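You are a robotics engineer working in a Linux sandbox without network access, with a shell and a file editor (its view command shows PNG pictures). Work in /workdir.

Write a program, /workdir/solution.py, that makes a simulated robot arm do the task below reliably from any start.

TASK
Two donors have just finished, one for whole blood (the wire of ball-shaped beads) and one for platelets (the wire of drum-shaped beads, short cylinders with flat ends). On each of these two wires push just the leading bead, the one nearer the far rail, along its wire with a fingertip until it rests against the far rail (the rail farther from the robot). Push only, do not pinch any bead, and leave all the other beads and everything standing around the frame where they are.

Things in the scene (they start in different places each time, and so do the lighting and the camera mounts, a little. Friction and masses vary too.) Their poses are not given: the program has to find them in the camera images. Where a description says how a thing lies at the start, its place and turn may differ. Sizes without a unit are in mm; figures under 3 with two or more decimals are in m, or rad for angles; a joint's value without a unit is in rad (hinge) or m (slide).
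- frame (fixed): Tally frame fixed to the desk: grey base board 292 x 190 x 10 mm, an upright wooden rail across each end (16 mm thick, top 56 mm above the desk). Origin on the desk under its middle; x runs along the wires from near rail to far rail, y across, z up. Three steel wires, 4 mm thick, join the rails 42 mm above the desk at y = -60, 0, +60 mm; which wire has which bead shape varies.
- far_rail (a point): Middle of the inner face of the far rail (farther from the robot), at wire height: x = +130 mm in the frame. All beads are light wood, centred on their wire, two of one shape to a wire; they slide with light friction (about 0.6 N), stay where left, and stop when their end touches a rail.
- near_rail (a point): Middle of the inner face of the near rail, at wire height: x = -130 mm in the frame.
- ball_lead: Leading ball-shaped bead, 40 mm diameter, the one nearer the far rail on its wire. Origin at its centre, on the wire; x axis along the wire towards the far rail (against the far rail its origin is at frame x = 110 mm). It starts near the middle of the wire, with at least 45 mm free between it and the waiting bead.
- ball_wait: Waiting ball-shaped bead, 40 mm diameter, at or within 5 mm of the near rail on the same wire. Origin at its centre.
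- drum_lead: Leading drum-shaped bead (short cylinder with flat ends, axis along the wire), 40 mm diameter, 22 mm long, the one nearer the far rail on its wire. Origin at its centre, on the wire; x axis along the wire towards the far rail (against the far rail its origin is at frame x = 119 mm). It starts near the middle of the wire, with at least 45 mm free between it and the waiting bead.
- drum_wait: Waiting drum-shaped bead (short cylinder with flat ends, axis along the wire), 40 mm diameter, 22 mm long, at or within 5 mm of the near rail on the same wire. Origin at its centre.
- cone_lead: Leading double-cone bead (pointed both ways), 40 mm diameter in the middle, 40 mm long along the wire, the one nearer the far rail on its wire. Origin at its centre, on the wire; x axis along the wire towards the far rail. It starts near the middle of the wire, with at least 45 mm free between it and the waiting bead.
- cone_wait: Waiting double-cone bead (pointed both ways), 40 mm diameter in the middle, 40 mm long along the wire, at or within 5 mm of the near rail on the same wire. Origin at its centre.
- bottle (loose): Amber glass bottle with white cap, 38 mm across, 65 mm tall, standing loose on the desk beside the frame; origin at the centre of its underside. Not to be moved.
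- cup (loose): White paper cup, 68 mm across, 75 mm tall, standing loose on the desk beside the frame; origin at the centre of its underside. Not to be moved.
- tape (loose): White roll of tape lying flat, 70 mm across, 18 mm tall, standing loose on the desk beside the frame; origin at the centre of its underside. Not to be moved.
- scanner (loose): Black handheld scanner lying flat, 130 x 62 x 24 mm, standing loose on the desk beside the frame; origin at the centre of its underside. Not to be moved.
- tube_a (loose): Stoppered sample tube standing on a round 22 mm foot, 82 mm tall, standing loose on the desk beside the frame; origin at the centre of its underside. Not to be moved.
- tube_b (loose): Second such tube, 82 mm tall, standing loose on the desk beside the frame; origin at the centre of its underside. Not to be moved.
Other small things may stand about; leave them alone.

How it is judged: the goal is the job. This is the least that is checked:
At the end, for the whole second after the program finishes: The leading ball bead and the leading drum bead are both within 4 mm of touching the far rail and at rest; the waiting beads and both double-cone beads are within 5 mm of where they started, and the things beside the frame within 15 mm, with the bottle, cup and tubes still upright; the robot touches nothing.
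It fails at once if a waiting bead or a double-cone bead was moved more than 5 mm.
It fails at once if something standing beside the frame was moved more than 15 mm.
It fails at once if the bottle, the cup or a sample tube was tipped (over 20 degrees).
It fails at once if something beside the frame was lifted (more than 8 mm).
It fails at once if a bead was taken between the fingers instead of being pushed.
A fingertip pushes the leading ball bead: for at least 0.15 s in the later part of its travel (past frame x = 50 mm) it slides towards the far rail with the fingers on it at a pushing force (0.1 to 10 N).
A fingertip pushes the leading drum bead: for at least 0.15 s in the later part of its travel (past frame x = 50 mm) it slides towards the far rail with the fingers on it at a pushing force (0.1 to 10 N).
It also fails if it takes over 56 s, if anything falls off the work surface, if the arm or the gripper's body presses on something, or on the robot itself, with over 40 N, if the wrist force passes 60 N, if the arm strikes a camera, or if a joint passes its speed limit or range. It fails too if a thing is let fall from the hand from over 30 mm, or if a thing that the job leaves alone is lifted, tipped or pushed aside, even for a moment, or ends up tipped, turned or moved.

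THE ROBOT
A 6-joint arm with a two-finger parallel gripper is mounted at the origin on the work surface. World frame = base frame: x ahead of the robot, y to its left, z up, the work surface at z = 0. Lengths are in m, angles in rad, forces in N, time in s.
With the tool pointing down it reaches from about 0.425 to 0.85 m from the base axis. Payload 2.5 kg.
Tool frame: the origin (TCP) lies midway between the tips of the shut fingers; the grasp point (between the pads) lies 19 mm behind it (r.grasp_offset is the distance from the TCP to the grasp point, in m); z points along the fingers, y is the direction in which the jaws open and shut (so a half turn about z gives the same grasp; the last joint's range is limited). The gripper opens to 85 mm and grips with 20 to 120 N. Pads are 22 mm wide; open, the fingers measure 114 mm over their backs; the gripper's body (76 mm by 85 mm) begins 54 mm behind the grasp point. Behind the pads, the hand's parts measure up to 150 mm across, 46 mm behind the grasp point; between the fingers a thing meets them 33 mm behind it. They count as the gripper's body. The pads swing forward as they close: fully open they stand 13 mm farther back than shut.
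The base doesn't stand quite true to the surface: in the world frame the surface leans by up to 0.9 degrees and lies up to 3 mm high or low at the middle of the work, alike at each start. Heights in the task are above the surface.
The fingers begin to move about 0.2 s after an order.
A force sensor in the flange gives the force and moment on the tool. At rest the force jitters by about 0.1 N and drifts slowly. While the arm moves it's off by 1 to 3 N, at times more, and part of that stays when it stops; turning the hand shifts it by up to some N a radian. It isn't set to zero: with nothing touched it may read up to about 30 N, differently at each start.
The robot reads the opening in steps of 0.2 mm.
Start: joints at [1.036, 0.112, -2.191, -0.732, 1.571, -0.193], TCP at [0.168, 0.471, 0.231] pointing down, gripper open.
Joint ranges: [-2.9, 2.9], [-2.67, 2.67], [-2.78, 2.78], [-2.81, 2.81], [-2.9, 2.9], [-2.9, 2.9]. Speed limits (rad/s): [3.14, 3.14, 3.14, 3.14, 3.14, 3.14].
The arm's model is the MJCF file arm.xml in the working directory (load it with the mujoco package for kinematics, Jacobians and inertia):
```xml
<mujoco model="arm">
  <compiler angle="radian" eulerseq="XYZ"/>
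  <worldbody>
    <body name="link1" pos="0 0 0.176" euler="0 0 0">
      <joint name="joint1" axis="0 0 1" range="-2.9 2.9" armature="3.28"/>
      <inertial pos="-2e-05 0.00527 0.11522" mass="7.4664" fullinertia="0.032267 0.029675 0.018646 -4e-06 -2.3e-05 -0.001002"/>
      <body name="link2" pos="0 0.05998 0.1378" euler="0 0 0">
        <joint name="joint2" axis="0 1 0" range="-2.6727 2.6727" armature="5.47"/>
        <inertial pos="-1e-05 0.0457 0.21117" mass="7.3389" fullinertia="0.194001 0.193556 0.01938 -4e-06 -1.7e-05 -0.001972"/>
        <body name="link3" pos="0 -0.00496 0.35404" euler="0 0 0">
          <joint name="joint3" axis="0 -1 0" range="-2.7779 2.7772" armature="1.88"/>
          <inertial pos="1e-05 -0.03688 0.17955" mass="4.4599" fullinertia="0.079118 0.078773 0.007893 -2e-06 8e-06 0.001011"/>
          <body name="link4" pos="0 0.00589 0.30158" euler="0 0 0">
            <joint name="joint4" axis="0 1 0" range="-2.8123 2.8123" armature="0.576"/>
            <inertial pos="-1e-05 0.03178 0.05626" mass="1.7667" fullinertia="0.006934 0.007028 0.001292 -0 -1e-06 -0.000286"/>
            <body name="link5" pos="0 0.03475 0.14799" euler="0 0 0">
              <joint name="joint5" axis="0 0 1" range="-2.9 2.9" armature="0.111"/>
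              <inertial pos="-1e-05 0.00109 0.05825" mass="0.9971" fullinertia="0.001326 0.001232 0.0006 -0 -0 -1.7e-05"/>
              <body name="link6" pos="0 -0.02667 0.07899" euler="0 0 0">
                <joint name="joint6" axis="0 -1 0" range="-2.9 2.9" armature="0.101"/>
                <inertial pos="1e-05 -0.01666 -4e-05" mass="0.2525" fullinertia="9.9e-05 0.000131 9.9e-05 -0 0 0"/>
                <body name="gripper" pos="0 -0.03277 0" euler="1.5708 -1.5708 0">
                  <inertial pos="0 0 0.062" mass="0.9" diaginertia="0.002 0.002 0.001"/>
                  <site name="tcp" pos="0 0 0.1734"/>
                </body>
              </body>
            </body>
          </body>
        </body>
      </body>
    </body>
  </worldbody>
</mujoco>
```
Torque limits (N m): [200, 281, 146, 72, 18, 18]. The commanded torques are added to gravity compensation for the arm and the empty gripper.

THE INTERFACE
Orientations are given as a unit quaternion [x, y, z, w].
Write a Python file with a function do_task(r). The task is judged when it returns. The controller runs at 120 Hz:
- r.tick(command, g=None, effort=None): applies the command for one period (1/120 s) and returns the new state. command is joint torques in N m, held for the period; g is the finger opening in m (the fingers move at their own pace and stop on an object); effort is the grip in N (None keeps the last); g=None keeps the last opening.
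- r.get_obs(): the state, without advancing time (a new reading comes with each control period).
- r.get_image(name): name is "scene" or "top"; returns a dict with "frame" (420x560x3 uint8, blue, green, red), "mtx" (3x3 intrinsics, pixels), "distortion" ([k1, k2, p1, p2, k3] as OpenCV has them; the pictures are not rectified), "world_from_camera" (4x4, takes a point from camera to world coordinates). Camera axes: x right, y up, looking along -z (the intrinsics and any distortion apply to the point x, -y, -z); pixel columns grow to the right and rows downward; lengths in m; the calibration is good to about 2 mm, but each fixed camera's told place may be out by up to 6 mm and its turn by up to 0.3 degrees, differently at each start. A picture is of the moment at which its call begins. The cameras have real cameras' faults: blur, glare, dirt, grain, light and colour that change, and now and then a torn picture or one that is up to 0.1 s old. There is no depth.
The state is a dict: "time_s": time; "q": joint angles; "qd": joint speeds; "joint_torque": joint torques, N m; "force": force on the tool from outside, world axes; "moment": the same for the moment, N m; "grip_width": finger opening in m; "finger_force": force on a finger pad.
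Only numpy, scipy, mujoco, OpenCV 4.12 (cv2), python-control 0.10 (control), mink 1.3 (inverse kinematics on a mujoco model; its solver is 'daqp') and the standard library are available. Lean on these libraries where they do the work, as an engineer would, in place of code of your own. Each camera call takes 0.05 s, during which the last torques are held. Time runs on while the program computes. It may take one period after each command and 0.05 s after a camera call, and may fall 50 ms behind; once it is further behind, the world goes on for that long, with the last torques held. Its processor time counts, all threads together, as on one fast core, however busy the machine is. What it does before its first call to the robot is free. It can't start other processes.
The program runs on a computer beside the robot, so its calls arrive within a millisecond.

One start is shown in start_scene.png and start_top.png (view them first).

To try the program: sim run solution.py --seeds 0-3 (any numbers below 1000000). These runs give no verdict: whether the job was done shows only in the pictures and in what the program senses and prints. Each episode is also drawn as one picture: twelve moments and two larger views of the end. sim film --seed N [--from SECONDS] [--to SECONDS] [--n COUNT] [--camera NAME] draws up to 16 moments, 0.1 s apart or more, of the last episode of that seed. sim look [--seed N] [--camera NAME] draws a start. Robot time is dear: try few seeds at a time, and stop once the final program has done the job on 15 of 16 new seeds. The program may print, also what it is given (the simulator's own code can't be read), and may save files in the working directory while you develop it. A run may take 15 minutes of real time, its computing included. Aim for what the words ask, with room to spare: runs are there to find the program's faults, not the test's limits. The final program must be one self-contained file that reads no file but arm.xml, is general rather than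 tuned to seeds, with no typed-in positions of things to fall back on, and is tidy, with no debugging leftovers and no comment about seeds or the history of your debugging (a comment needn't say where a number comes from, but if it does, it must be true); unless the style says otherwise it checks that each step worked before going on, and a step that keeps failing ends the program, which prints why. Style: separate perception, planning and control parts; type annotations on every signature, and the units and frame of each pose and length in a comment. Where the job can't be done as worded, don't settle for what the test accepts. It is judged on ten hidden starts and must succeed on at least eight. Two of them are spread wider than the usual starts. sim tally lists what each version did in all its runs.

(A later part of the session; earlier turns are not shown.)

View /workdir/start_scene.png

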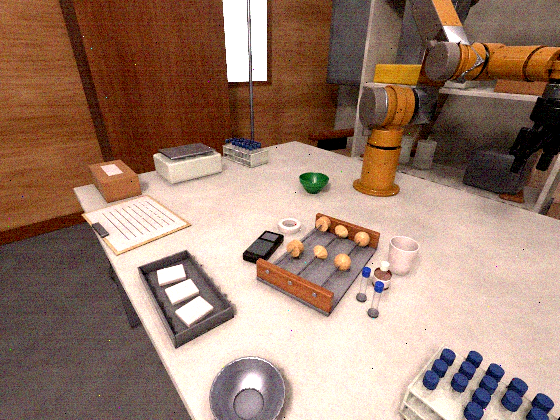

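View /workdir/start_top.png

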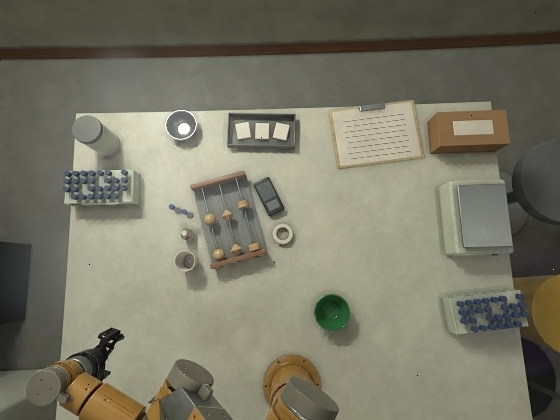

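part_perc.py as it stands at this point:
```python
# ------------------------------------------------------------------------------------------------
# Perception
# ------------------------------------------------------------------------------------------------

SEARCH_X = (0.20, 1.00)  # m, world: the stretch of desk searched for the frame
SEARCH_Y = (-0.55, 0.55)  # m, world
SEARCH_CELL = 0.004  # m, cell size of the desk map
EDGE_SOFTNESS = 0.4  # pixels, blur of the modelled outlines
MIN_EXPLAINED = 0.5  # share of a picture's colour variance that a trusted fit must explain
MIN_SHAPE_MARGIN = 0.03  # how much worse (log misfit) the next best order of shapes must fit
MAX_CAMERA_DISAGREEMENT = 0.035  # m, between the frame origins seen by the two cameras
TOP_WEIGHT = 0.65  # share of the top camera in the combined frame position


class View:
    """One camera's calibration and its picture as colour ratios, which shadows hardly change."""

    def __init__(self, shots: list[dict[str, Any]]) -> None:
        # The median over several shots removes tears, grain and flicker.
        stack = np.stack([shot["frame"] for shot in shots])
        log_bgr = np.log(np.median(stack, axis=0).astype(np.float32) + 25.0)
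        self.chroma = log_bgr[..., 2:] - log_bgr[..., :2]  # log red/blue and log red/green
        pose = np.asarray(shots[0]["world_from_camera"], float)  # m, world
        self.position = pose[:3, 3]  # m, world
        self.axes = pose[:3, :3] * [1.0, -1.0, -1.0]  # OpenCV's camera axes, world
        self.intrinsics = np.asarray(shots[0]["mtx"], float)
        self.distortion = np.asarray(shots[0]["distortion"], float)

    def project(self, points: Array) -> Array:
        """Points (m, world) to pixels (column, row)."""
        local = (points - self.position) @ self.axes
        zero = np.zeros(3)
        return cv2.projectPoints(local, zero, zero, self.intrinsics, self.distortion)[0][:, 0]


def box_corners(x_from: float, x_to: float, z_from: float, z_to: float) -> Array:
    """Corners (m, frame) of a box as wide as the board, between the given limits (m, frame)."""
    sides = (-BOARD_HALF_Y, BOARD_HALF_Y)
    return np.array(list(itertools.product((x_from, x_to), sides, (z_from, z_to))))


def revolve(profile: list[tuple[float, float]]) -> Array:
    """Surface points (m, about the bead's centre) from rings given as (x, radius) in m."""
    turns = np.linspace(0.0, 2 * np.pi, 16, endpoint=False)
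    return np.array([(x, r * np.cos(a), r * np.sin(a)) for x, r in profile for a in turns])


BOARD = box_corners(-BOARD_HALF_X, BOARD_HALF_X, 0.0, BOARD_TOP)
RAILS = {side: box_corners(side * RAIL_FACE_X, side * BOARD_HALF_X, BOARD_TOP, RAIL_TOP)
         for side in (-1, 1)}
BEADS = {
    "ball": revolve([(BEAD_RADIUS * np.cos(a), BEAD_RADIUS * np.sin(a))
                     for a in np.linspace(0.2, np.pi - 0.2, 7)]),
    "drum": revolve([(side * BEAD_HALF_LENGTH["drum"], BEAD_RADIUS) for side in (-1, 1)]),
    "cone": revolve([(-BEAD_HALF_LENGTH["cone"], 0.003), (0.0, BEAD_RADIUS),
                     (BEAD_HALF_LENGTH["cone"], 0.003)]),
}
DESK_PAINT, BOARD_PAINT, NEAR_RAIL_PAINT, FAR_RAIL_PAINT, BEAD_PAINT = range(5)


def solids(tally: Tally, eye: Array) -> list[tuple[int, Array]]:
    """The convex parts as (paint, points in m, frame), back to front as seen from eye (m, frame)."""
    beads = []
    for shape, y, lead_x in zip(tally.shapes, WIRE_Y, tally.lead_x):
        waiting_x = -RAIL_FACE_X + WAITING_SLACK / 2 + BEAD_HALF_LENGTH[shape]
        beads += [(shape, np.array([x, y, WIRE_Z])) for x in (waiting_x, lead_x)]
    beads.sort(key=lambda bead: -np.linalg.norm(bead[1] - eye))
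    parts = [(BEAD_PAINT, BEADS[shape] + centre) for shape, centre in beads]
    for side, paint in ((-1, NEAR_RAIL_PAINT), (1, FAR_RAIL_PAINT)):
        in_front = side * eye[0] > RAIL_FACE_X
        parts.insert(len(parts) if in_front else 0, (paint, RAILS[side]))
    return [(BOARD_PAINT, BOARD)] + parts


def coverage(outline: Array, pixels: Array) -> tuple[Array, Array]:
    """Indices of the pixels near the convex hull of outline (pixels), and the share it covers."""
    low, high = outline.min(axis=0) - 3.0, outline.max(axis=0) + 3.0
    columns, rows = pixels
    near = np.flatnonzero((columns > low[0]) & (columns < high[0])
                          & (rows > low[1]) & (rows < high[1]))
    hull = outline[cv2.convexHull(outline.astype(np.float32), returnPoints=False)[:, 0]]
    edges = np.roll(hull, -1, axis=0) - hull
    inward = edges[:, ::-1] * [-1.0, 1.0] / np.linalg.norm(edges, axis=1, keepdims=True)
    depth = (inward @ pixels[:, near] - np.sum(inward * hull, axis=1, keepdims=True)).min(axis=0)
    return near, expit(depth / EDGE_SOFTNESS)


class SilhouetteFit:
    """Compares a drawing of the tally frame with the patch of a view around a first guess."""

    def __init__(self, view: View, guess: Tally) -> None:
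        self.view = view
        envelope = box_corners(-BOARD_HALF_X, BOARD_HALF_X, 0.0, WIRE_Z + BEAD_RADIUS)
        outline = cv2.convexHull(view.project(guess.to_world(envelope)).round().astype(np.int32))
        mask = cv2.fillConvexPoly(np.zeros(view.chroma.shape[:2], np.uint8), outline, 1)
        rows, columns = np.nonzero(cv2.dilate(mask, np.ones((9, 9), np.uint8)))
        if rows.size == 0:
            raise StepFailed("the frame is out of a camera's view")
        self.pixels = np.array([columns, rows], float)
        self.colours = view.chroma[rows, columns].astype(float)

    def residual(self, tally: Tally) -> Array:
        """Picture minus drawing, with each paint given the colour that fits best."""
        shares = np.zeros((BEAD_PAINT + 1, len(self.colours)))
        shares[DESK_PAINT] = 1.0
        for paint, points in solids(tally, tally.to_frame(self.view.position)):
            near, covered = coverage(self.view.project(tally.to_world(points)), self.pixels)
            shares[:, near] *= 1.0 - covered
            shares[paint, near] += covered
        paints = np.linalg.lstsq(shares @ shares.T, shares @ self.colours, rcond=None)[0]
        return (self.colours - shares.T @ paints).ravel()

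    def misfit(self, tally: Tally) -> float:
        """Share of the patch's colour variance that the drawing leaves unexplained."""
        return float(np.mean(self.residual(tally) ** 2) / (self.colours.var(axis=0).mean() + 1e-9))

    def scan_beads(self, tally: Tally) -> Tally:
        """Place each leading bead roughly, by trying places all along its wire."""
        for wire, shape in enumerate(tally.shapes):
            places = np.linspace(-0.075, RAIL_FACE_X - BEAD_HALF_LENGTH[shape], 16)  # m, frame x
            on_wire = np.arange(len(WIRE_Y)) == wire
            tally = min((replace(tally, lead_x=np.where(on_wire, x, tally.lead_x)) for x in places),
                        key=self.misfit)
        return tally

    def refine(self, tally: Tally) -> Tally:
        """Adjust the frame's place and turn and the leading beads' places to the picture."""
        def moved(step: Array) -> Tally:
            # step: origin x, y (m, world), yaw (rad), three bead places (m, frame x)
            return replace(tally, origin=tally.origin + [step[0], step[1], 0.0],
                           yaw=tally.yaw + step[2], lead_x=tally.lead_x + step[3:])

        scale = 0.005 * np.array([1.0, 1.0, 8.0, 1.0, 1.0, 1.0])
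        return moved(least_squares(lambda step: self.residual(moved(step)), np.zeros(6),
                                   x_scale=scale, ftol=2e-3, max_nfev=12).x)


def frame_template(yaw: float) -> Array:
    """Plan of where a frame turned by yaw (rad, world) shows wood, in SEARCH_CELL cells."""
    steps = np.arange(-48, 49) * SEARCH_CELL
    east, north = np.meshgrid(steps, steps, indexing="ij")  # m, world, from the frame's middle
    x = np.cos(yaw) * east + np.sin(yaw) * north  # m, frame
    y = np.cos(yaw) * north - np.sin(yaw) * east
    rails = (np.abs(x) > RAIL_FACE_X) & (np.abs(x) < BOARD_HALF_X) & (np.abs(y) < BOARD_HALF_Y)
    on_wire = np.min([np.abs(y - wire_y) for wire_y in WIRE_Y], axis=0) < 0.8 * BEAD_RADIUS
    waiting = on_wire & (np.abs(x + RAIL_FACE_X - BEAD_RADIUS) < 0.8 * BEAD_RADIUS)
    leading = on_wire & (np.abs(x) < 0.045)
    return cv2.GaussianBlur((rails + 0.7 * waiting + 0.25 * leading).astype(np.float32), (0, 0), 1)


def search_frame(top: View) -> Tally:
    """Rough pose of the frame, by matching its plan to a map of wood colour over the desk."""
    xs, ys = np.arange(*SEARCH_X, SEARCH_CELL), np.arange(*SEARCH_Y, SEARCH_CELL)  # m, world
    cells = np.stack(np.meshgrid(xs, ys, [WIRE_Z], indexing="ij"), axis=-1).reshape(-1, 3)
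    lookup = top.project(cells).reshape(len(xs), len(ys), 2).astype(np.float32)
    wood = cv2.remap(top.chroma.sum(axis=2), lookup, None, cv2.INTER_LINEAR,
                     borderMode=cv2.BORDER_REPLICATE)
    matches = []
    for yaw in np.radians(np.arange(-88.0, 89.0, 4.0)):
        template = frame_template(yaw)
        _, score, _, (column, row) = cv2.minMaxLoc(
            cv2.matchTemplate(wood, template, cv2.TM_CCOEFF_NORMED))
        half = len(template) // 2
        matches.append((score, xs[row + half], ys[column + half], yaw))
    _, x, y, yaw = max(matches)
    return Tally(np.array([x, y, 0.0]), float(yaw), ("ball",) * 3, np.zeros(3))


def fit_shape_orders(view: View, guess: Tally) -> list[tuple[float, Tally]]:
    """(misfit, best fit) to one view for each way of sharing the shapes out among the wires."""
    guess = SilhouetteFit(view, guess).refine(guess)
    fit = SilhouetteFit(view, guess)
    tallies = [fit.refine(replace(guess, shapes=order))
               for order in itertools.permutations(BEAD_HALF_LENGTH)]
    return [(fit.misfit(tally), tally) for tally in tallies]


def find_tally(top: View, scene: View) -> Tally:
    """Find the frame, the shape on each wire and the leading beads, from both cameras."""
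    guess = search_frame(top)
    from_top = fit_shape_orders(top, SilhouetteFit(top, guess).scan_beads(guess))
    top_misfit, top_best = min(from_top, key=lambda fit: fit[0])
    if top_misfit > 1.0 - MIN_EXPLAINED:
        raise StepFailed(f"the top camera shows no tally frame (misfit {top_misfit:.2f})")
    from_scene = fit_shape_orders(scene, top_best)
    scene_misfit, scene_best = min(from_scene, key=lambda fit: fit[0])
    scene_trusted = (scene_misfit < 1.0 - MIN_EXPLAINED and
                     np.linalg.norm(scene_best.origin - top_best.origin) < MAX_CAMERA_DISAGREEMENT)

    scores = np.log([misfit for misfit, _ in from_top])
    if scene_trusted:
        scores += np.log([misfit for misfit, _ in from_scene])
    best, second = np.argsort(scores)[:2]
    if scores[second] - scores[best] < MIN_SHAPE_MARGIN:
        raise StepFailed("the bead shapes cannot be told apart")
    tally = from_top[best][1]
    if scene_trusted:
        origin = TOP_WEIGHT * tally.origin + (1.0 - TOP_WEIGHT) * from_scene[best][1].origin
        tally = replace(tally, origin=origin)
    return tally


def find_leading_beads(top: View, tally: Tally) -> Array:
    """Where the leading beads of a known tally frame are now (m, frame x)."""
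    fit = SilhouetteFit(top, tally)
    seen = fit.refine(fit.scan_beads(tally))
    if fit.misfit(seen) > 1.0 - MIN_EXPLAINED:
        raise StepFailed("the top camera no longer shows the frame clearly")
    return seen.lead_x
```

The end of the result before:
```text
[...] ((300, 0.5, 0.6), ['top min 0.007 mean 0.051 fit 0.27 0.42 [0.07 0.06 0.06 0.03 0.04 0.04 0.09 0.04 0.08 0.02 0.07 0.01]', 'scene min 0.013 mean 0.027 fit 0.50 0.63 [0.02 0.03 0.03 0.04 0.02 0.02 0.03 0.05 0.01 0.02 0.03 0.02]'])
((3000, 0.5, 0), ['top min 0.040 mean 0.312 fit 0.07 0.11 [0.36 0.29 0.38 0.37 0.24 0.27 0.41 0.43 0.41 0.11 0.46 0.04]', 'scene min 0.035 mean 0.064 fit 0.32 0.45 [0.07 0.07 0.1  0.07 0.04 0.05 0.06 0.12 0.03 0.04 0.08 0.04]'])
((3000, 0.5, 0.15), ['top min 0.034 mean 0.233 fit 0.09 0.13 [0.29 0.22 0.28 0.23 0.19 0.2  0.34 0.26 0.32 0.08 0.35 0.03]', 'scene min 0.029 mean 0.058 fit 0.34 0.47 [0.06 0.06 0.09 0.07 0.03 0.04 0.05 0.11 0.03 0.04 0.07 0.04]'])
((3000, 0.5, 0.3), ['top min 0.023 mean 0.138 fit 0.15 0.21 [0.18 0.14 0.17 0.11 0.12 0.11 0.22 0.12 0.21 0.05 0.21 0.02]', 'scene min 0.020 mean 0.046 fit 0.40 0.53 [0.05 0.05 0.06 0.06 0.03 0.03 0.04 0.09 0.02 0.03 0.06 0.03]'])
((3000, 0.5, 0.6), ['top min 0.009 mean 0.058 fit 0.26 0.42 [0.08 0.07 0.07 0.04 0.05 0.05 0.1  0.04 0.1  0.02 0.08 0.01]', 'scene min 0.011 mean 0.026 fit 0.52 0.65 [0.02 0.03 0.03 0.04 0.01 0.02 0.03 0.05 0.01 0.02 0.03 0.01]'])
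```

```bash
cd /workdir; python - <<'E'
s=open('part_perc.py').read()
s=s.replace('''        log_bgr = np.log(np.median(stack, axis=0).astype(np.float32) + 25.0)
        self.chroma = log_bgr[..., 2:] - log_bgr[..., :2]  # log red/blue and log red/green
''','''        bgr = np.median(stack, axis=0).astype(np.float32)
        self.chroma = bgr[..., 2:] - bgr[..., :2]  # red minus blue, red minus green
''').replace("as colour ratios, which shadows hardly change.","as colour differences, in which wood stands out.")
s=s.replace("EDGE_SOFTNESS = 0.4","EDGE_SOFTNESS = 0.5").replace("MIN_EXPLAINED = 0.5  # share of a picture's colour variance that a trusted fit must explain","MAX_TOP_MISFIT = 0.45  # share of the colour variance that a trusted fit may leave unexplained\nMAX_SCENE_MISFIT = 0.7  # the same for the scene camera, where things may hide part of the frame")
s=s.replace("scene_misfit < 1.0 - MIN_EXPLAINED","scene_misfit < MAX_SCENE_MISFIT").replace("1.0 - MIN_EXPLAINED","MAX_TOP_MISFIT").replace("MIN_SHAPE_MARGIN = 0.03","MIN_SHAPE_MARGIN = 0.02")
open('part_perc.py','w').write(s)
E
cat > part_plan.py <<'E'
# ------------------------------------------------------------------------------------------------
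# Planning
# ------------------------------------------------------------------------------------------------

FINGER_HALF_THICKNESS = 0.010  # m, tool y, from the TCP to the back of a shut fingertip
PUSH_Z = 0.050  # m, frame z of the TCP when pushing: over the wire, under the top of the rail
HOVER_Z = 0.085  # m, frame z of the TCP when crossing the frame: over the beads
TRANSIT_Z = 0.200  # m, frame z of the TCP when coming and going: over everything on the desk
ENTRY_CLEARANCE = 0.020  # m, frame x, free between finger and leading bead if the gap allows
SLOW_ZONE = 0.008  # m, frame x, the last stretch before an expected contact


@dataclass(frozen=True)
class Push:
    """TCP waypoints (m, world) for pushing one bead."""

    hover: Array  # over the gap behind the bead
    entry: Array  # down in that gap
    seated: Array  # where the TCP is when the bead rests against the far rail


def tool_rotations(tally: Tally) -> list[Array]:
    """The two world-from-tool rotations that point down with the jaws opening along the wires."""
    down = np.array([0.0, 0.0, -1.0])
    along = tally.rotation[:, 0]
    return [np.column_stack([np.cross(y, down), y, down]) for y in (along, -along)]


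def plan_push(tally: Tally, wire: int) -> Push:
    """Waypoints that take the fingertip down behind the leading bead and along its wire."""
    half_length = BEAD_HALF_LENGTH[tally.shapes[wire]]
    gap_start = -RAIL_FACE_X + WAITING_SLACK + 2 * half_length  # m, frame x
    gap_end = tally.lead_x[wire] - half_length  # m, frame x
    entry_x = max(gap_end - ENTRY_CLEARANCE - FINGER_HALF_THICKNESS, (gap_start + gap_end) / 2)
    # The tip rides over the wire, so it meets a ball a little short of the ball's pole.
    rise = PUSH_Z - WIRE_Z
    reach = np.sqrt(BEAD_RADIUS ** 2 - rise ** 2) if tally.shapes[wire] == "ball" else half_length
    seated_x = RAIL_FACE_X - half_length - reach - FINGER_HALF_THICKNESS
    y = WIRE_Y[wire]
    return Push(*tally.to_world(np.array(
        [[entry_x, y, HOVER_Z], [entry_x, y, PUSH_Z], [seated_x, y, PUSH_Z]])))


def smooth_steps(duration: float) -> Array:
    """Minimum-jerk progress from 0 to 1 over duration (s), one value per control period."""
    count = max(int(np.ceil(duration / PERIOD)), 1)
    t = np.arange(1, count + 1) / count
    return t ** 3 * (10.0 - 15.0 * t + 6.0 * t ** 2)


def creep_steps(distance: float, speed: float) -> Array:
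    """Progress from 0 to 1 over distance (m) at an even speed (m/s) after a soft start."""
    ramp = 0.2  # s
    t = np.arange(1, int((distance / speed + ramp) / PERIOD) + 2) * PERIOD
    return np.minimum(np.cumsum(speed * np.minimum(t / ramp, 1.0)) * PERIOD / distance, 1.0)


class Kinematics:
    """Forward and inverse kinematics and dynamics of the arm."""

    def __init__(self) -> None:
        self.model = mujoco.MjModel.from_xml_path("arm.xml")
        self.model.opt.gravity[:] = 0.0  # the robot makes up for gravity itself
        self.data = mujoco.MjData(self.model)
        self.configuration = mink.Configuration(self.model)
        self.task = mink.FrameTask("tcp", "site", position_cost=1.0, orientation_cost=0.3)

    def tcp(self, q: Array) -> Array:
        """TCP position (m, world) at joint angles q (rad)."""
        self.data.qpos[:] = q
        mujoco.mj_kinematics(self.model, self.data)
        return self.data.site("tcp").xpos.copy()

    def torque(self, q: Array, qd: Array, qdd: Array) -> Array:
        """Joint torques (N m) that give acceleration qdd at state q, qd (rad, s)."""
        self.data.qpos[:], self.data.qvel[:], self.data.qacc[:] = q, qd, qdd
        mujoco.mj_inverse(self.model, self.data)
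        return self.data.qfrc_inverse.copy()

    def solve(self, position: Array, rotation: Array, seed: Array) -> Array:
        """Joint angles (rad) near seed for a TCP position (m, world) and world-from-tool turn."""
        self.configuration.update(seed)
        self.task.set_target(
            mink.SE3.from_rotation_and_translation(mink.SO3.from_matrix(rotation), position))
        for _ in range(60):
            step = mink.solve_ik(self.configuration, [self.task], 1.0, "daqp", damping=1e-8)
            self.configuration.integrate_inplace(step, 0.3 / max(np.abs(step).max(), 0.3))
            if np.abs(step).max() < 1e-4:
                break
        if np.linalg.norm(self.task.compute_error(self.configuration)) > 1e-3:
            raise StepFailed(f"the arm cannot reach {position.round(3)}")
        return self.configuration.q


E
cat > part_ctrl.py <<'E'
# ------------------------------------------------------------------------------------------------
# Control
# ------------------------------------------------------------------------------------------------

BANDWIDTH = np.array([30.0, 30.0, 30.0, 35.0, 45.0, 45.0])  # rad/s, of each joint's servo
INTEGRAL_RATE = 5.0  # 1/s
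INTEGRAL_LIMIT = 0.02  # rad, as a standing error of the servo
JOINT_SPEED = 1.2  # rad/s, peak in joint moves
FREE_SPEED = 0.20  # m/s, peak in straight moves through free space
PUSH_SPEED = 0.07  # m/s, peak when entering a gap or sliding a bead
TOUCH_SPEED = 0.006  # m/s, when feeling for a contact
TOUCH_FORCE = 4.0  # N, rise against the motion that counts as a contact
BLOCKED_FORCE = 9.0  # N, change of force that stops any straight move
SHOTS = 5  # pictures per view


class Arm:
    """Computed-torque joint servo with straight, force-guarded moves of the downward tool."""

    def __init__(self, robot: Any, kinematics: Kinematics) -> None:
        self.robot = robot
        self.kinematics = kinematics
        self.state = robot.get_obs()
        self.q_ref = np.array(self.state["q"], float)  # rad
        self.qd_ref = np.zeros(6)  # rad/s
        self.integral = np.zeros(6)  # rad
        self.force = np.array(self.state["force"], float)  # N, world, low-passed
        self.rotation = np.eye(3)  # world-from-tool, kept in straight moves

    @property
    def position(self) -> Array:
        """Measured TCP position (m, world)."""
        return self.kinematics.tcp(self.state["q"])

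    def step(self, q_next: Array, accelerate: bool = True) -> None:
        """Servo towards q_next (rad) for one period, with the fingers shut."""
        q, qd = np.asarray(self.state["q"]), np.asarray(self.state["qd"])
        qd_next = (q_next - self.q_ref) / PERIOD
        error = self.q_ref - q
        self.integral = np.clip(self.integral + INTEGRAL_RATE * PERIOD * error,
                                -INTEGRAL_LIMIT, INTEGRAL_LIMIT)
        qdd = BANDWIDTH ** 2 * (error + self.integral) + 1.6 * BANDWIDTH * (qd_next - qd)
        if accelerate:
            qdd += np.clip((qd_next - self.qd_ref) / PERIOD, -8.0, 8.0)
        self.state = self.robot.tick(self.kinematics.torque(q, qd, qdd), g=0.0, effort=40.0)
        self.q_ref, self.qd_ref = q_next, qd_next
        self.force += 0.5 * (np.asarray(self.state["force"]) - self.force)

    def hold(self, duration: float) -> None:
        """Stand still for duration (s)."""
        for _ in range(round(duration / PERIOD)):
            self.step(self.q_ref, accelerate=False)

    def move_joints(self, goal: Array) -> None:
        """Move to the joint angles goal (rad) and check that the arm got there."""
        start = self.q_ref
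        for share in smooth_steps(max(1.875 * np.abs(goal - start).max() / JOINT_SPEED, 0.6)):
            self.step(start + share * (goal - start))
        self.hold(0.2)
        if np.abs(self.state["q"] - goal).max() > 0.03:
            raise StepFailed("the arm did not follow a joint move")

    def follow(self, goal: Array, progress: Array, against: float) -> bool:
        """Go straight to goal (m, world). False if a force over against (N) stopped the tool."""
        start = self.kinematics.tcp(self.q_ref)
        direction = (goal - start) / max(np.linalg.norm(goal - start), 1e-9)
        tare = self.force.copy()
        for share in progress:
            self.step(self.kinematics.solve(start + share * (goal - start), self.rotation,
                                            self.q_ref))
            load = self.force - tare
            if -load @ direction > against:
                return False
        return True

    def move(self, goal: Array, speed: float = FREE_SPEED) -> bool:
        """Go straight to goal (m, world) at a peak speed (m/s). False if blocked on the way."""
        distance = np.linalg.norm(goal - self.kinematics.tcp(self.q_ref))
        arrived = self.follow(goal, smooth_steps(max(1.875 * distance / speed, 0.4)), BLOCKED_FORCE)
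        self.hold(0.1)
        return arrived

    def touch(self, limit: Array) -> Array | None:
        """Creep towards limit (m, world); the TCP position (m, world) at contact, if any."""
        distance = np.linalg.norm(limit - self.kinematics.tcp(self.q_ref))
        if self.follow(limit, creep_steps(distance, TOUCH_SPEED), TOUCH_FORCE):
            return None
        return self.position

    def look(self, camera: str) -> View:
        """Take pictures with the named camera while the arm stands still."""
        shots = []
        for _ in range(SHOTS):
            self.state = self.robot.tick(np.zeros(6), g=0.0)
            shots.append(self.robot.get_image(camera))
        return View(shots)


def do_task(r):
    kin=Kinematics(); arm=Arm(r,kin); home=arm.q_ref
    t=find_tally(arm.look('top'),arm.look('scene')); print(t, r.get_obs()['time_s'])
    P=lambda *a:t.to_world(np.array(a))
    c=[]
    for R in tool_rotations(t):
        try: c.append((kin.solve(P(.138,0,TRANSIT_Z),R,home),R))
        except StepFailed as e: print(e)
    q,arm.rotation=min(c,key=lambda a:np.abs(a[0]-home).max()); print(c)
    arm.move_joints(q); print(arm.move(P(.138,0,.068)))
    p=arm.touch(P(.138,0,.044)); print('top',t.to_frame(p),arm.state['time_s'])
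    t=replace(t,origin=t.origin+[0,0,t.to_frame(p)[2]-RAIL_TOP])
    print(arm.move(P(.138,0,.07)),arm.move(P(.1,0,.07)),arm.move(P(.1,0,PUSH_Z)))
    p=arm.touch(P(.14,0,PUSH_Z)); print('face',t.to_frame(p),arm.state['time_s'])
    t=replace(t,origin=t.origin+t.rotation[:,0]*(t.to_frame(p)[0]+FINGER_HALF_THICKNESS-RAIL_FACE_X))
    print(arm.move(P(.11,0,PUSH_Z)),arm.move(P(.11,0,HOVER_Z)))
    ax=t.rotation[:,0]
    for s in TARGET_SHAPES:
        pl=plan_push(t,t.shapes.index(s))
        print(arm.move(pl.hover),arm.move(pl.entry,PUSH_SPEED),arm.move(pl.seated-ax*SLOW_ZONE,PUSH_SPEED))
        p=arm.touch(pl.seated+ax*SLOW_ZONE); print(s,t.to_frame(p)-t.to_frame(pl.seated),arm.state['time_s'])
        arm.move(pl.seated-ax*.01); arm.move(pl.seated-ax*.01+[0,0,HOVER_Z-PUSH_Z])
    arm.move(pl.seated-ax*.01+[0,0,TRANSIT_Z-PUSH_Z]); arm.move_joints(home)
    print(find_leading_beads(arm.look('top'),t))
E
sed -i 's/^TARGET_SHAPES = .*/&\n\nPERIOD = 1.0 \/ 120.0  # s, of the controller/; /^from scipy.spatial/d' part_head.py
cat > part_log.py <<'E'

import pickle as _pk
_inner=do_task
def do_task(r):
    L=[]; I=[]
    class W:
        def __getattr__(s,n): return getattr(r,n)
        def tick(s,c,g=None,effort=None):
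            o=r.tick(c,g=g,effort=effort); L.append(np.r_[o['time_s'],o['q'],o['qd'],o['force'],c,o['grip_width'],o['finger_force'],_A[0].q_ref if _A else o['q']]); return o
        def get_image(s,n):
            i=r.get_image(n); I.append((n,i)); return i
    _A=[]; oi=Arm.__init__
    def ni(s,*a): oi(s,*a); _A.append(s)
    Arm.__init__=ni
    try: _inner(W())
    finally:
        k='%d'%abs(I[0][1]['world_from_camera'][0][3]*1e6); print('log',k)
        _pk.dump((np.array(L),I),open(f'data/log_{k}.pkl','wb'))
E
cat part_head.py part_perc.py part_plan.py part_ctrl.py part_log.py > dev.py; sim run dev.py --seeds 1
```

```text
seed 1: ran (36.25 s, 0.99 s of it while the program computed)
  peaks (forces smoothed over 0.04 s; joint_speed as a share of its limit): {'wrist_N': 6.47, 'joint_speed': 0.38}
  printed:
    Tally(origin=array([0.54242857, 0.13546095, 0.        ]), yaw=np.float64(0.36033436436986216), shapes=('drum', 'cone', 'ball'), lead_x=array([-0.00389518,  0.03180461, -0.00940018])) 1.4167
    [(array([ 0.12977736,  0.63728507, -1.51444196, -0.58093428,  1.57079717,
           -1.80135701]), array([[-0.35258714,  0.93577898,  0.        ],
           [ 0.93577898,  0.35258714,  0.        ],
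           [ 0.        ,  0.        , -1.        ]])), (array([ 0.1297775 ,  0.63728359, -1.51443825, -0.58092193,  1.57079549,
            1.34023579]), array([[ 0.35258714, -0.93577898,  0.        ],
           [-0.93577898, -0.35258714,  0.        ],
           [ 0.        , -0.        , -1.        ]]))]
    True
    top [1.38120570e-01 3.04949144e-05 5.33456276e-02] 7.95
    True True True
    face [1.21496845e-01 3.81700686e-05 4.99132034e-02] 13.1583
    True True
    True True True
    ball [ 2.79930264e-04  6.14280074e-06 -2.29825944e-04] 22.1083
    True True True
    drum [-6.77506868e-03  1.17016637e-05 -1.40745119e-04] 29.8833
    [0.11851415 0.03222768 0.10807208]
    log 356478
seed 1 drawn, picture: /workdir/pics/film_13_1.png
1 run
```

```bash
cd /workdir; cat > plot.py <<'E'
import sys,pickle,numpy as np,cv2
from dev import Kinematics
k=Kinematics(); L,I=pickle.load(open(f'data/log_{sys.argv[1]}.pkl','rb'))
t=L[:,0]; P=np.array([k.tcp(q) for q in L[:,1:7]]); R=np.array([k.tcp(q) for q in L[:,-6:]])
a,b=(float(sys.argv[2]),float(sys.argv[3])) if len(sys.argv)>2 else (0,t[-1])
m=(t>=a)&(t<=b)
def pan(Y,name,lo=None,hi=None):
    im=np.full((260,1700,3),255,np.uint8); Y=Y[m]
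    if lo is None: lo,hi=Y.min(),Y.max()
    for s in np.arange(np.ceil(a),b,1): x=int((s-a)/(b-a)*1700); cv2.line(im,(x,0),(x,260),(225,)*3); cv2.putText(im,'%d'%s,(x,255),0,.4,(0,0,0))
    for v in np.linspace(lo,hi,5): y=int(250-(v-lo)/(hi-lo)*240); cv2.line(im,(0,y),(1700,y),(225,)*3); cv2.putText(im,'%.3g'%v,(0,y),0,.4,(0,0,0))
    for y,c in zip(Y.T,[(0,0,255),(0,160,0),(255,0,0),(0,160,200),(200,0,200),(0,0,0)]):
        cv2.polylines(im,[np.c_[(t[m]-a)/(b-a)*1700,250-(y-lo)/(hi-lo)*240].astype(np.int32)],False,c)
    cv2.putText(im,name,(60,20),0,.6,(0,0,0)); return im
cv2.imwrite('/tmp/p.png',np.vstack([pan(P,'pos'),pan((P-R)*1e3,'err mm',-2,2),pan(L[:,13:16]-L[0,13:16],'force',-8,8),pan(L[:,16:22],'tau')]))
print(L[-1,22:24],L[len(L)//2,22:24])
E
python plot.py 356478
```

View /tmp/p.png

View /workdir/pics/film_13_1.png

```text
[0. 0.] [0. 0.]
```

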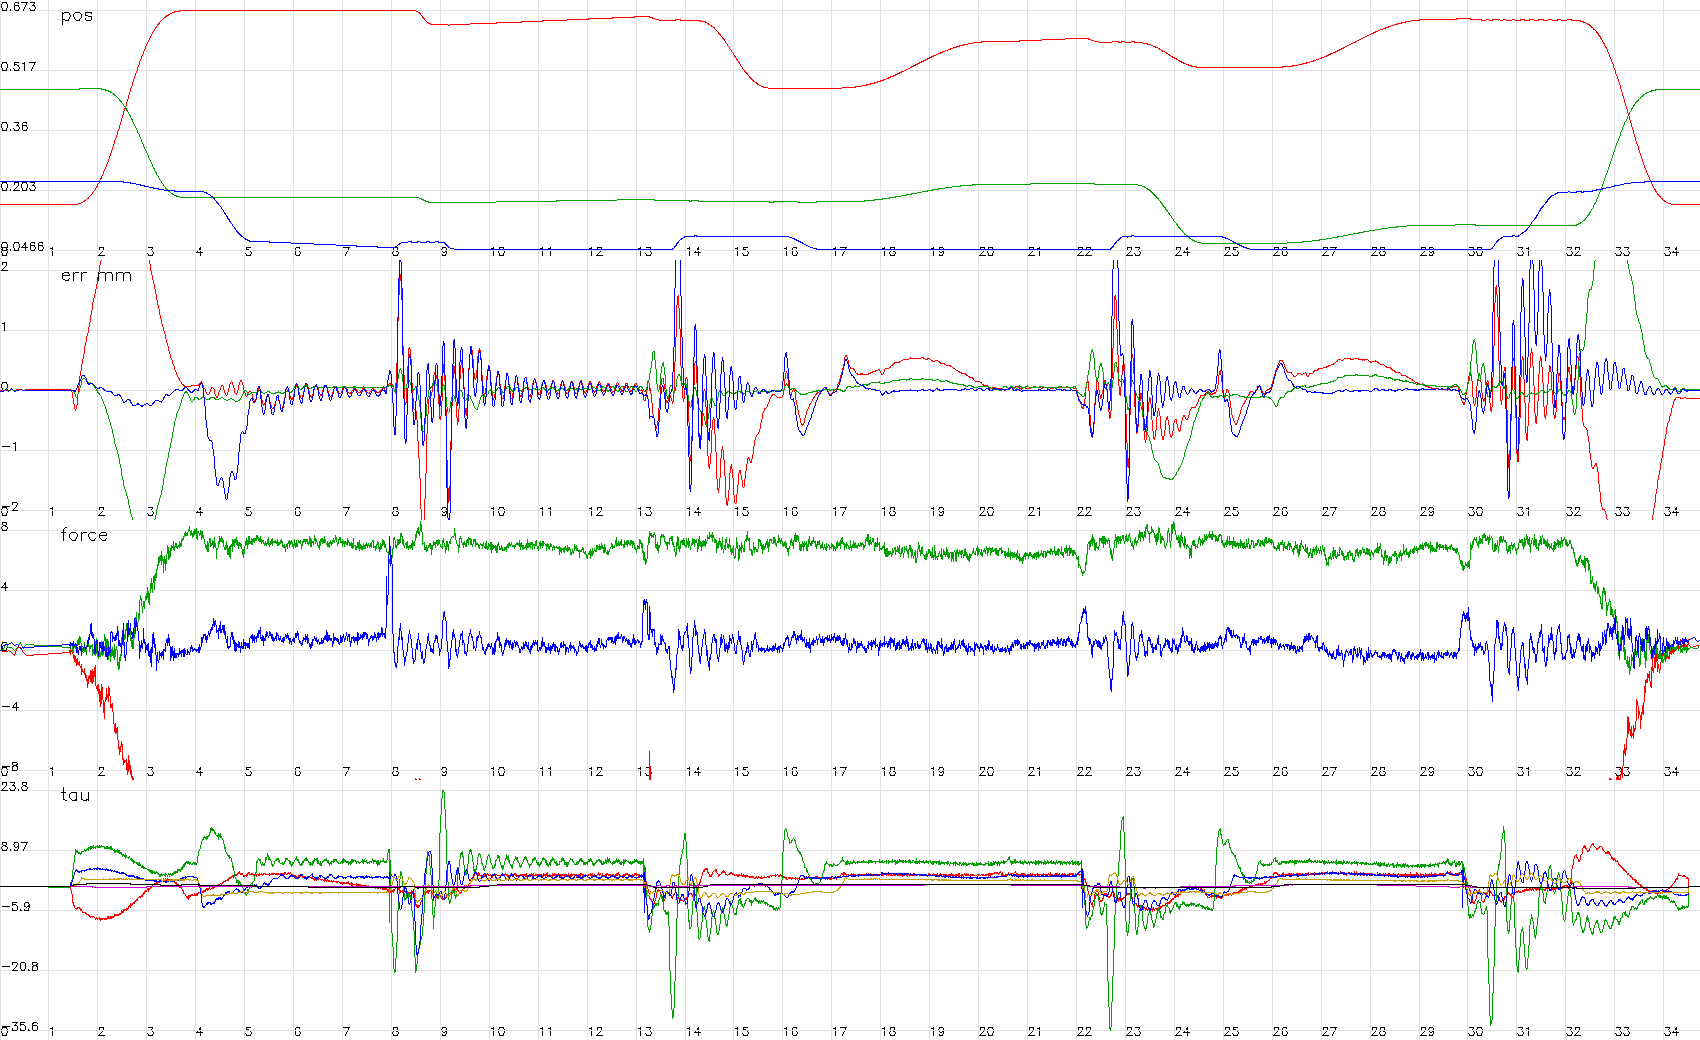

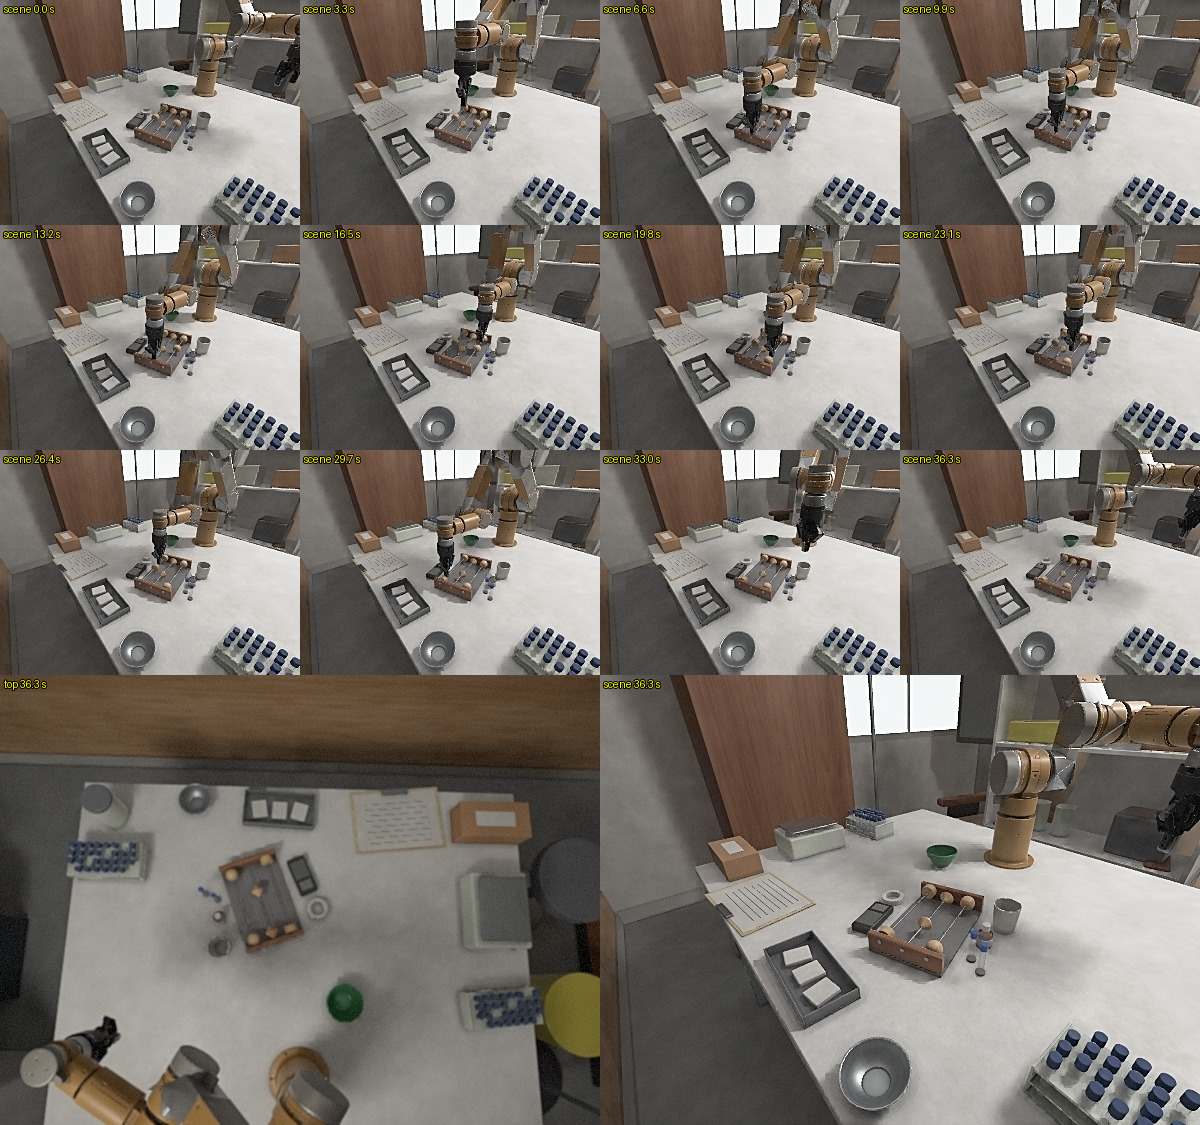

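```bash
cd /workdir; cat > /tmp/id.py <<'E'
import sys,pickle,numpy as np
sys.path.insert(0,'.')
from dev import Kinematics
np.set_printoptions(precision=2,suppress=True,linewidth=200)
k=Kinematics(); L,I=pickle.load(open('data/log_356478.pkl','rb')); L=L[12:-8]
q,qd,tau=L[:,1:7],L[:,7:13],L[:,16:22]
qdd=np.diff(qd,axis=0,prepend=qd[:1])*120
T=np.array([k.torque(a,b,c) for a,b,c in zip(q,qd,qdd)])
for j in range(6):
    X=np.c_[np.array([np.roll(tau[:,j],s) for s in range(7)]).T,np.tanh(qd[:,j]/.005),qd[:,j],np.ones(len(q))]
    print(j,np.linalg.lstsq(X[10:],T[10:,j],rcond=None)[0])
E
python /tmp/id.py
sed -i 's/^BANDWIDTH = np.array(\[.*\])/BANDWIDTH = np.array([20.0, 18.0, 20.0, 25.0, 35.0, 35.0])/' part_ctrl.py
cat part_head.py part_perc.py part_plan.py part_ctrl.py > dev2.py; cat >> dev2.py <<'E'
def do_task(r):
    kin=Kinematics(); arm=Arm(r,kin); v=arm.look('scene')
    p=np.array([.68,.33,.33]); d=p-v.position; d[2]=0; d/=np.linalg.norm(d)
    t=Tally(p,np.arctan2(d[1],d[0])+np.pi/2,(),p)
    c=[]
    for R in tool_rotations(t):
        try: c.append((kin.solve(p,R,arm.q_ref),R))
        except StepFailed as e: print(e)
    q,arm.rotation=min(c,key=lambda a:np.abs(a[0]-arm.q_ref).max())
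    arm.move_joints(q); arm.move(p+[0,0,-.035]);arm.move(p); arm.hold(.3)
    S=[]
    for i in range(7): arm.hold(.05); S.append(r.get_image('scene')['frame'])
    im=np.median(S,0).astype(np.uint8); c=v.project(p[None])[0].astype(int); k=9
    im=cv2.resize(im[c[1]-70:c[1]+20,c[0]-45:c[0]+45],None,fx=k,fy=k,interpolation=cv2.INTER_CUBIC)
    im=(255*(im/255.)**.6).astype(np.uint8)
    for y in range(-30,31,10):
        for z in range(0,61,10):
            u=(v.project((p+arm.rotation[:,1]*y/1e3+[0,0,z/1e3])[None])[0]-c+[45.5,70.5])*k
            cv2.circle(im,tuple(int(a) for a in u),2,(0,0,255),-1)
    cv2.imwrite('data/finger.png',im)
E
cat part_log.py >> dev2.py; sim run dev2.py --seeds 3
```

View /workdir/data/finger.png

```text
0 [ 1.73 -0.77 -0.46 -0.1   0.08 -0.04  0.08 -1.45 -1.09 -0.2 ]
1 [ 1.29 -0.24 -0.16 -0.1  -0.09  0.06  0.09 -5.14 -1.74 -0.13]
2 [ 1.25 -0.44 -0.16 -0.13 -0.02  0.14  0.05 -1.56 -1.09 -0.14]
3 [ 0.21 -0.21  0.08  0.37  0.23 -0.01 -0.49 -0.29  0.05  0.01]
4 [ 0.98 -0.48 -0.19 -0.06  0.02 -0.07 -0.19  0.07  0.15 -0.  ]
5 [ 0.46 -0.37  0.02  0.12  0.15  0.03 -0.37 -0.01 -0.    0.  ]
seed 3: ran (5.7 s)
  peaks (forces smoothed over 0.04 s; joint_speed as a share of its limit): {'wrist_N': 1.97, 'joint_speed': 0.38}
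  printed:
    the arm cannot reach [0.68 0.33 0.33]
    log 1017084
seed 3 drawn, picture: /workdir/pics/film_14_3.png
1 run
```

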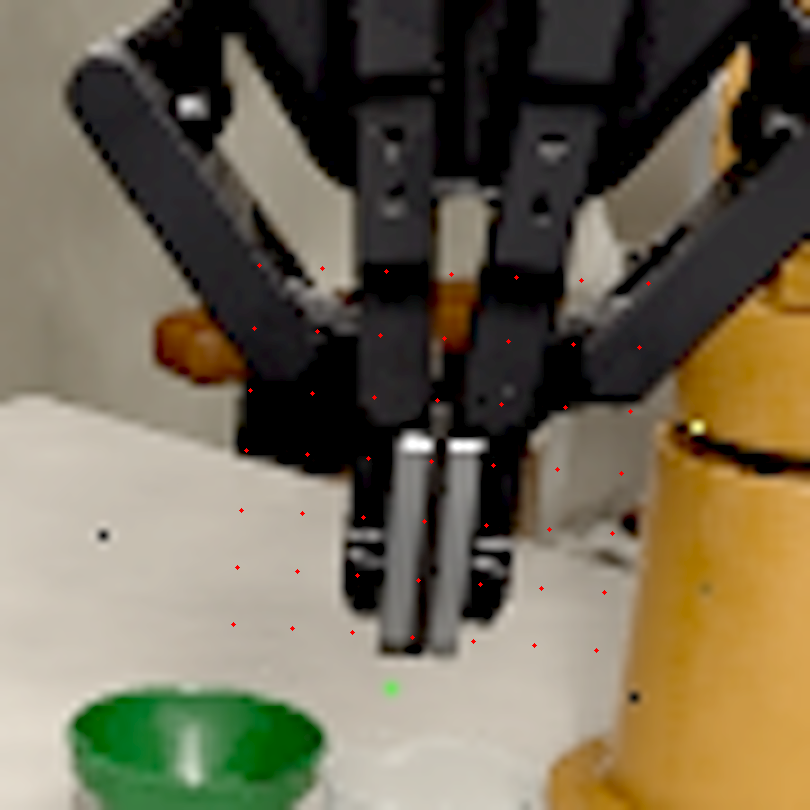

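```bash
cd /workdir; python - <<'E'
import pickle,numpy as np
from dev import Kinematics
k=Kinematics()
np.set_printoptions(precision=2,suppress=True,linewidth=200)
L,I=pickle.load(open('data/log_356478.pkl','rb'))
ax=np.array([np.cos(.36),np.sin(.36),0]); ay=np.array([-ax[1],ax[0],0])
for a,b in ((7.85,8.05),(12.95,13.25),(19,19.1),(21.8,22.2),(28,28.1),(29.6,29.95)):
    m=np.flatnonzero((L[:,0]>a)&(L[:,0]<b))[::3]; f0=L[m[0]-60:m[0]-30,13:16].mean(0)
    for i in m: f=L[i,13:16]-f0; p=k.tcp(L[i,1:7])*1e3; print(np.r_[L[i,0],p@ax,p[2],f@ax,f@ay,f[2],L[i,22]*1e3,L[i,23]])
    print()
print(L[L[:,0]>4,23].max())
E
python plot.py 1017084
```

View /tmp/p.png

```text
[  7.86 693.4   53.6    0.44  -0.25  -0.05   0.     0.  ]
[  7.88 693.38  53.41   0.28  -0.14   0.04   0.     0.  ]
[  7.91 693.44  53.37  -1.87   0.34   3.17   0.     1.51]
[  7.93 693.47  53.36  -2.5    0.52   3.33   0.     1.57]
[  7.96 693.51  53.34  -5.09   0.66   6.5    0.     3.42]
[  7.98 693.49  53.35  -4.2    0.33   4.72   0.     2.27]
[  8.01 693.5   53.35  -4.12   0.7    5.24   0.     2.65]
[  8.03 693.46  53.44   0.26  -0.27  -0.51   0.     0.  ]

[ 12.96 675.88  47.38   0.18  -0.05  -0.16   0.     0.  ]
[ 12.98 676.04  47.41   0.24  -0.33  -0.41   0.     0.  ]
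[ 13.01 676.19  47.4   -0.2   -0.42  -0.19   0.     0.  ]
[ 13.03 676.31  47.36   0.15  -0.13  -0.11   0.     0.  ]
[ 13.06 676.43  47.31  -0.26  -0.15  -0.29   0.     0.  ]
[ 13.08 676.56  47.28  -0.03   0.09  -0.32   0.     0.  ]
[ 13.11 676.72  47.3    0.03   0.17  -0.21   0.     0.  ]
[ 13.13 676.82  47.27  -1.85   0.14   1.25  -0.     0.84]
[ 13.16 676.87  47.26  -4.4    0.63   2.5   -0.     2.03]
[ 13.18 676.87  47.26  -3.99   0.54   2.44  -0.     1.98]
[ 13.21 676.86  47.26  -3.74   0.34   2.49  -0.     1.81]
[ 13.23 676.8   47.26  -1.24  -0.05   1.83  -0.     0.82]

[ 19.01 584.83  47.35  -0.23  -0.08  -0.03  -0.     0.22]
[ 19.03 586.46  47.34  -0.44  -0.06   0.06  -0.     0.22]
[ 19.06 588.08  47.33  -0.18   0.01  -0.45  -0.     0.22]
[ 19.08 589.7   47.33   0.03  -0.23  -0.12  -0.     0.23]

[ 21.81 637.35  47.34   0.11  -0.29   0.27  -0.     0.23]
[ 21.83 637.5   47.34   0.16   0.08   0.45  -0.     0.23]
[ 21.86 637.65  47.34   0.13   0.44   0.35  -0.     0.23]
[ 21.88 637.8   47.34   0.23   0.21   0.02  -0.     0.22]
[ 21.91 637.95  47.35  -0.22  -0.06  -0.15  -0.     0.22]
[ 21.93 638.1   47.34  -0.06   0.16  -0.15  -0.     0.22]
[ 21.96 638.25  47.34  -0.14   0.    -0.14  -0.     0.23]
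[ 21.98 638.39  47.34  -0.46   0.19  -0.09  -0.     0.35]
[ 22.01 638.48  47.29  -0.75  -0.03  -0.08  -0.     0.61]
[ 22.03 638.54  47.21  -1.6    0.28   0.18  -0.     0.98]
[ 22.06 638.63  47.17  -2.71   0.15   0.72  -0.     1.45]
[ 22.08 638.72  47.14  -3.46   0.25   1.36  -0.     1.95]
[ 22.11 638.8   47.12  -4.55   0.31   1.78  -0.     2.49]
[ 22.13 638.82  47.1   -4.55   0.36   2.1   -0.     2.67]
[ 22.16 638.78  47.09  -4.28   0.16   2.1   -0.     2.45]
[ 22.18 638.72  47.09  -2.95   0.28   2.5   -0.     2.15]

[ 28.01 604.91  47.32   0.21  -0.23   0.18  -0.     0.33]
[ 28.03 606.51  47.33   0.33   0.08  -0.04  -0.     0.33]
[ 28.06 608.1   47.34   0.07   0.15  -0.26  -0.     0.33]
[ 28.08 609.66  47.36   0.44   0.1   -0.07  -0.     0.33]

[ 29.61 646.99  47.37  -0.11   0.     0.32  -0.     0.3 ]
[ 29.63 647.06  47.35   0.11  -0.19   0.21  -0.     0.3 ]
[ 29.66 647.14  47.34   0.08   0.02   0.21  -0.     0.3 ]
[ 29.68 647.25  47.34   0.1   -0.03   0.    -0.     0.3 ]
[ 29.71 647.37  47.36   0.02  -0.22   0.31  -0.     0.3 ]
[ 29.73 647.51  47.35  -0.26   0.04   0.01  -0.     0.3 ]
[ 29.76 647.65  47.34  -0.41  -0.27  -0.11  -0.     0.3 ]
[ 29.78 647.8   47.33  -0.27  -0.11   0.25  -0.     0.3 ]
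[ 29.81 647.91  47.32  -1.53   0.09   0.52  -0.     0.84]
[ 29.83 647.96  47.26  -2.32   0.23   1.1   -0.     1.24]
[ 29.86 648.04  47.23  -3.15   0.21   2.13  -0.     1.85]
[ 29.88 648.12  47.2   -4.7    0.75   2.52  -0.     2.55]
[ 29.91 648.13  47.2   -4.74   0.36   2.91  -0.     2.7 ]
[ 29.93 648.1   47.2   -4.79   0.36   2.55  -0.     2.43]

3.4219180482978118
[0. 0.] [0. 0.]
```

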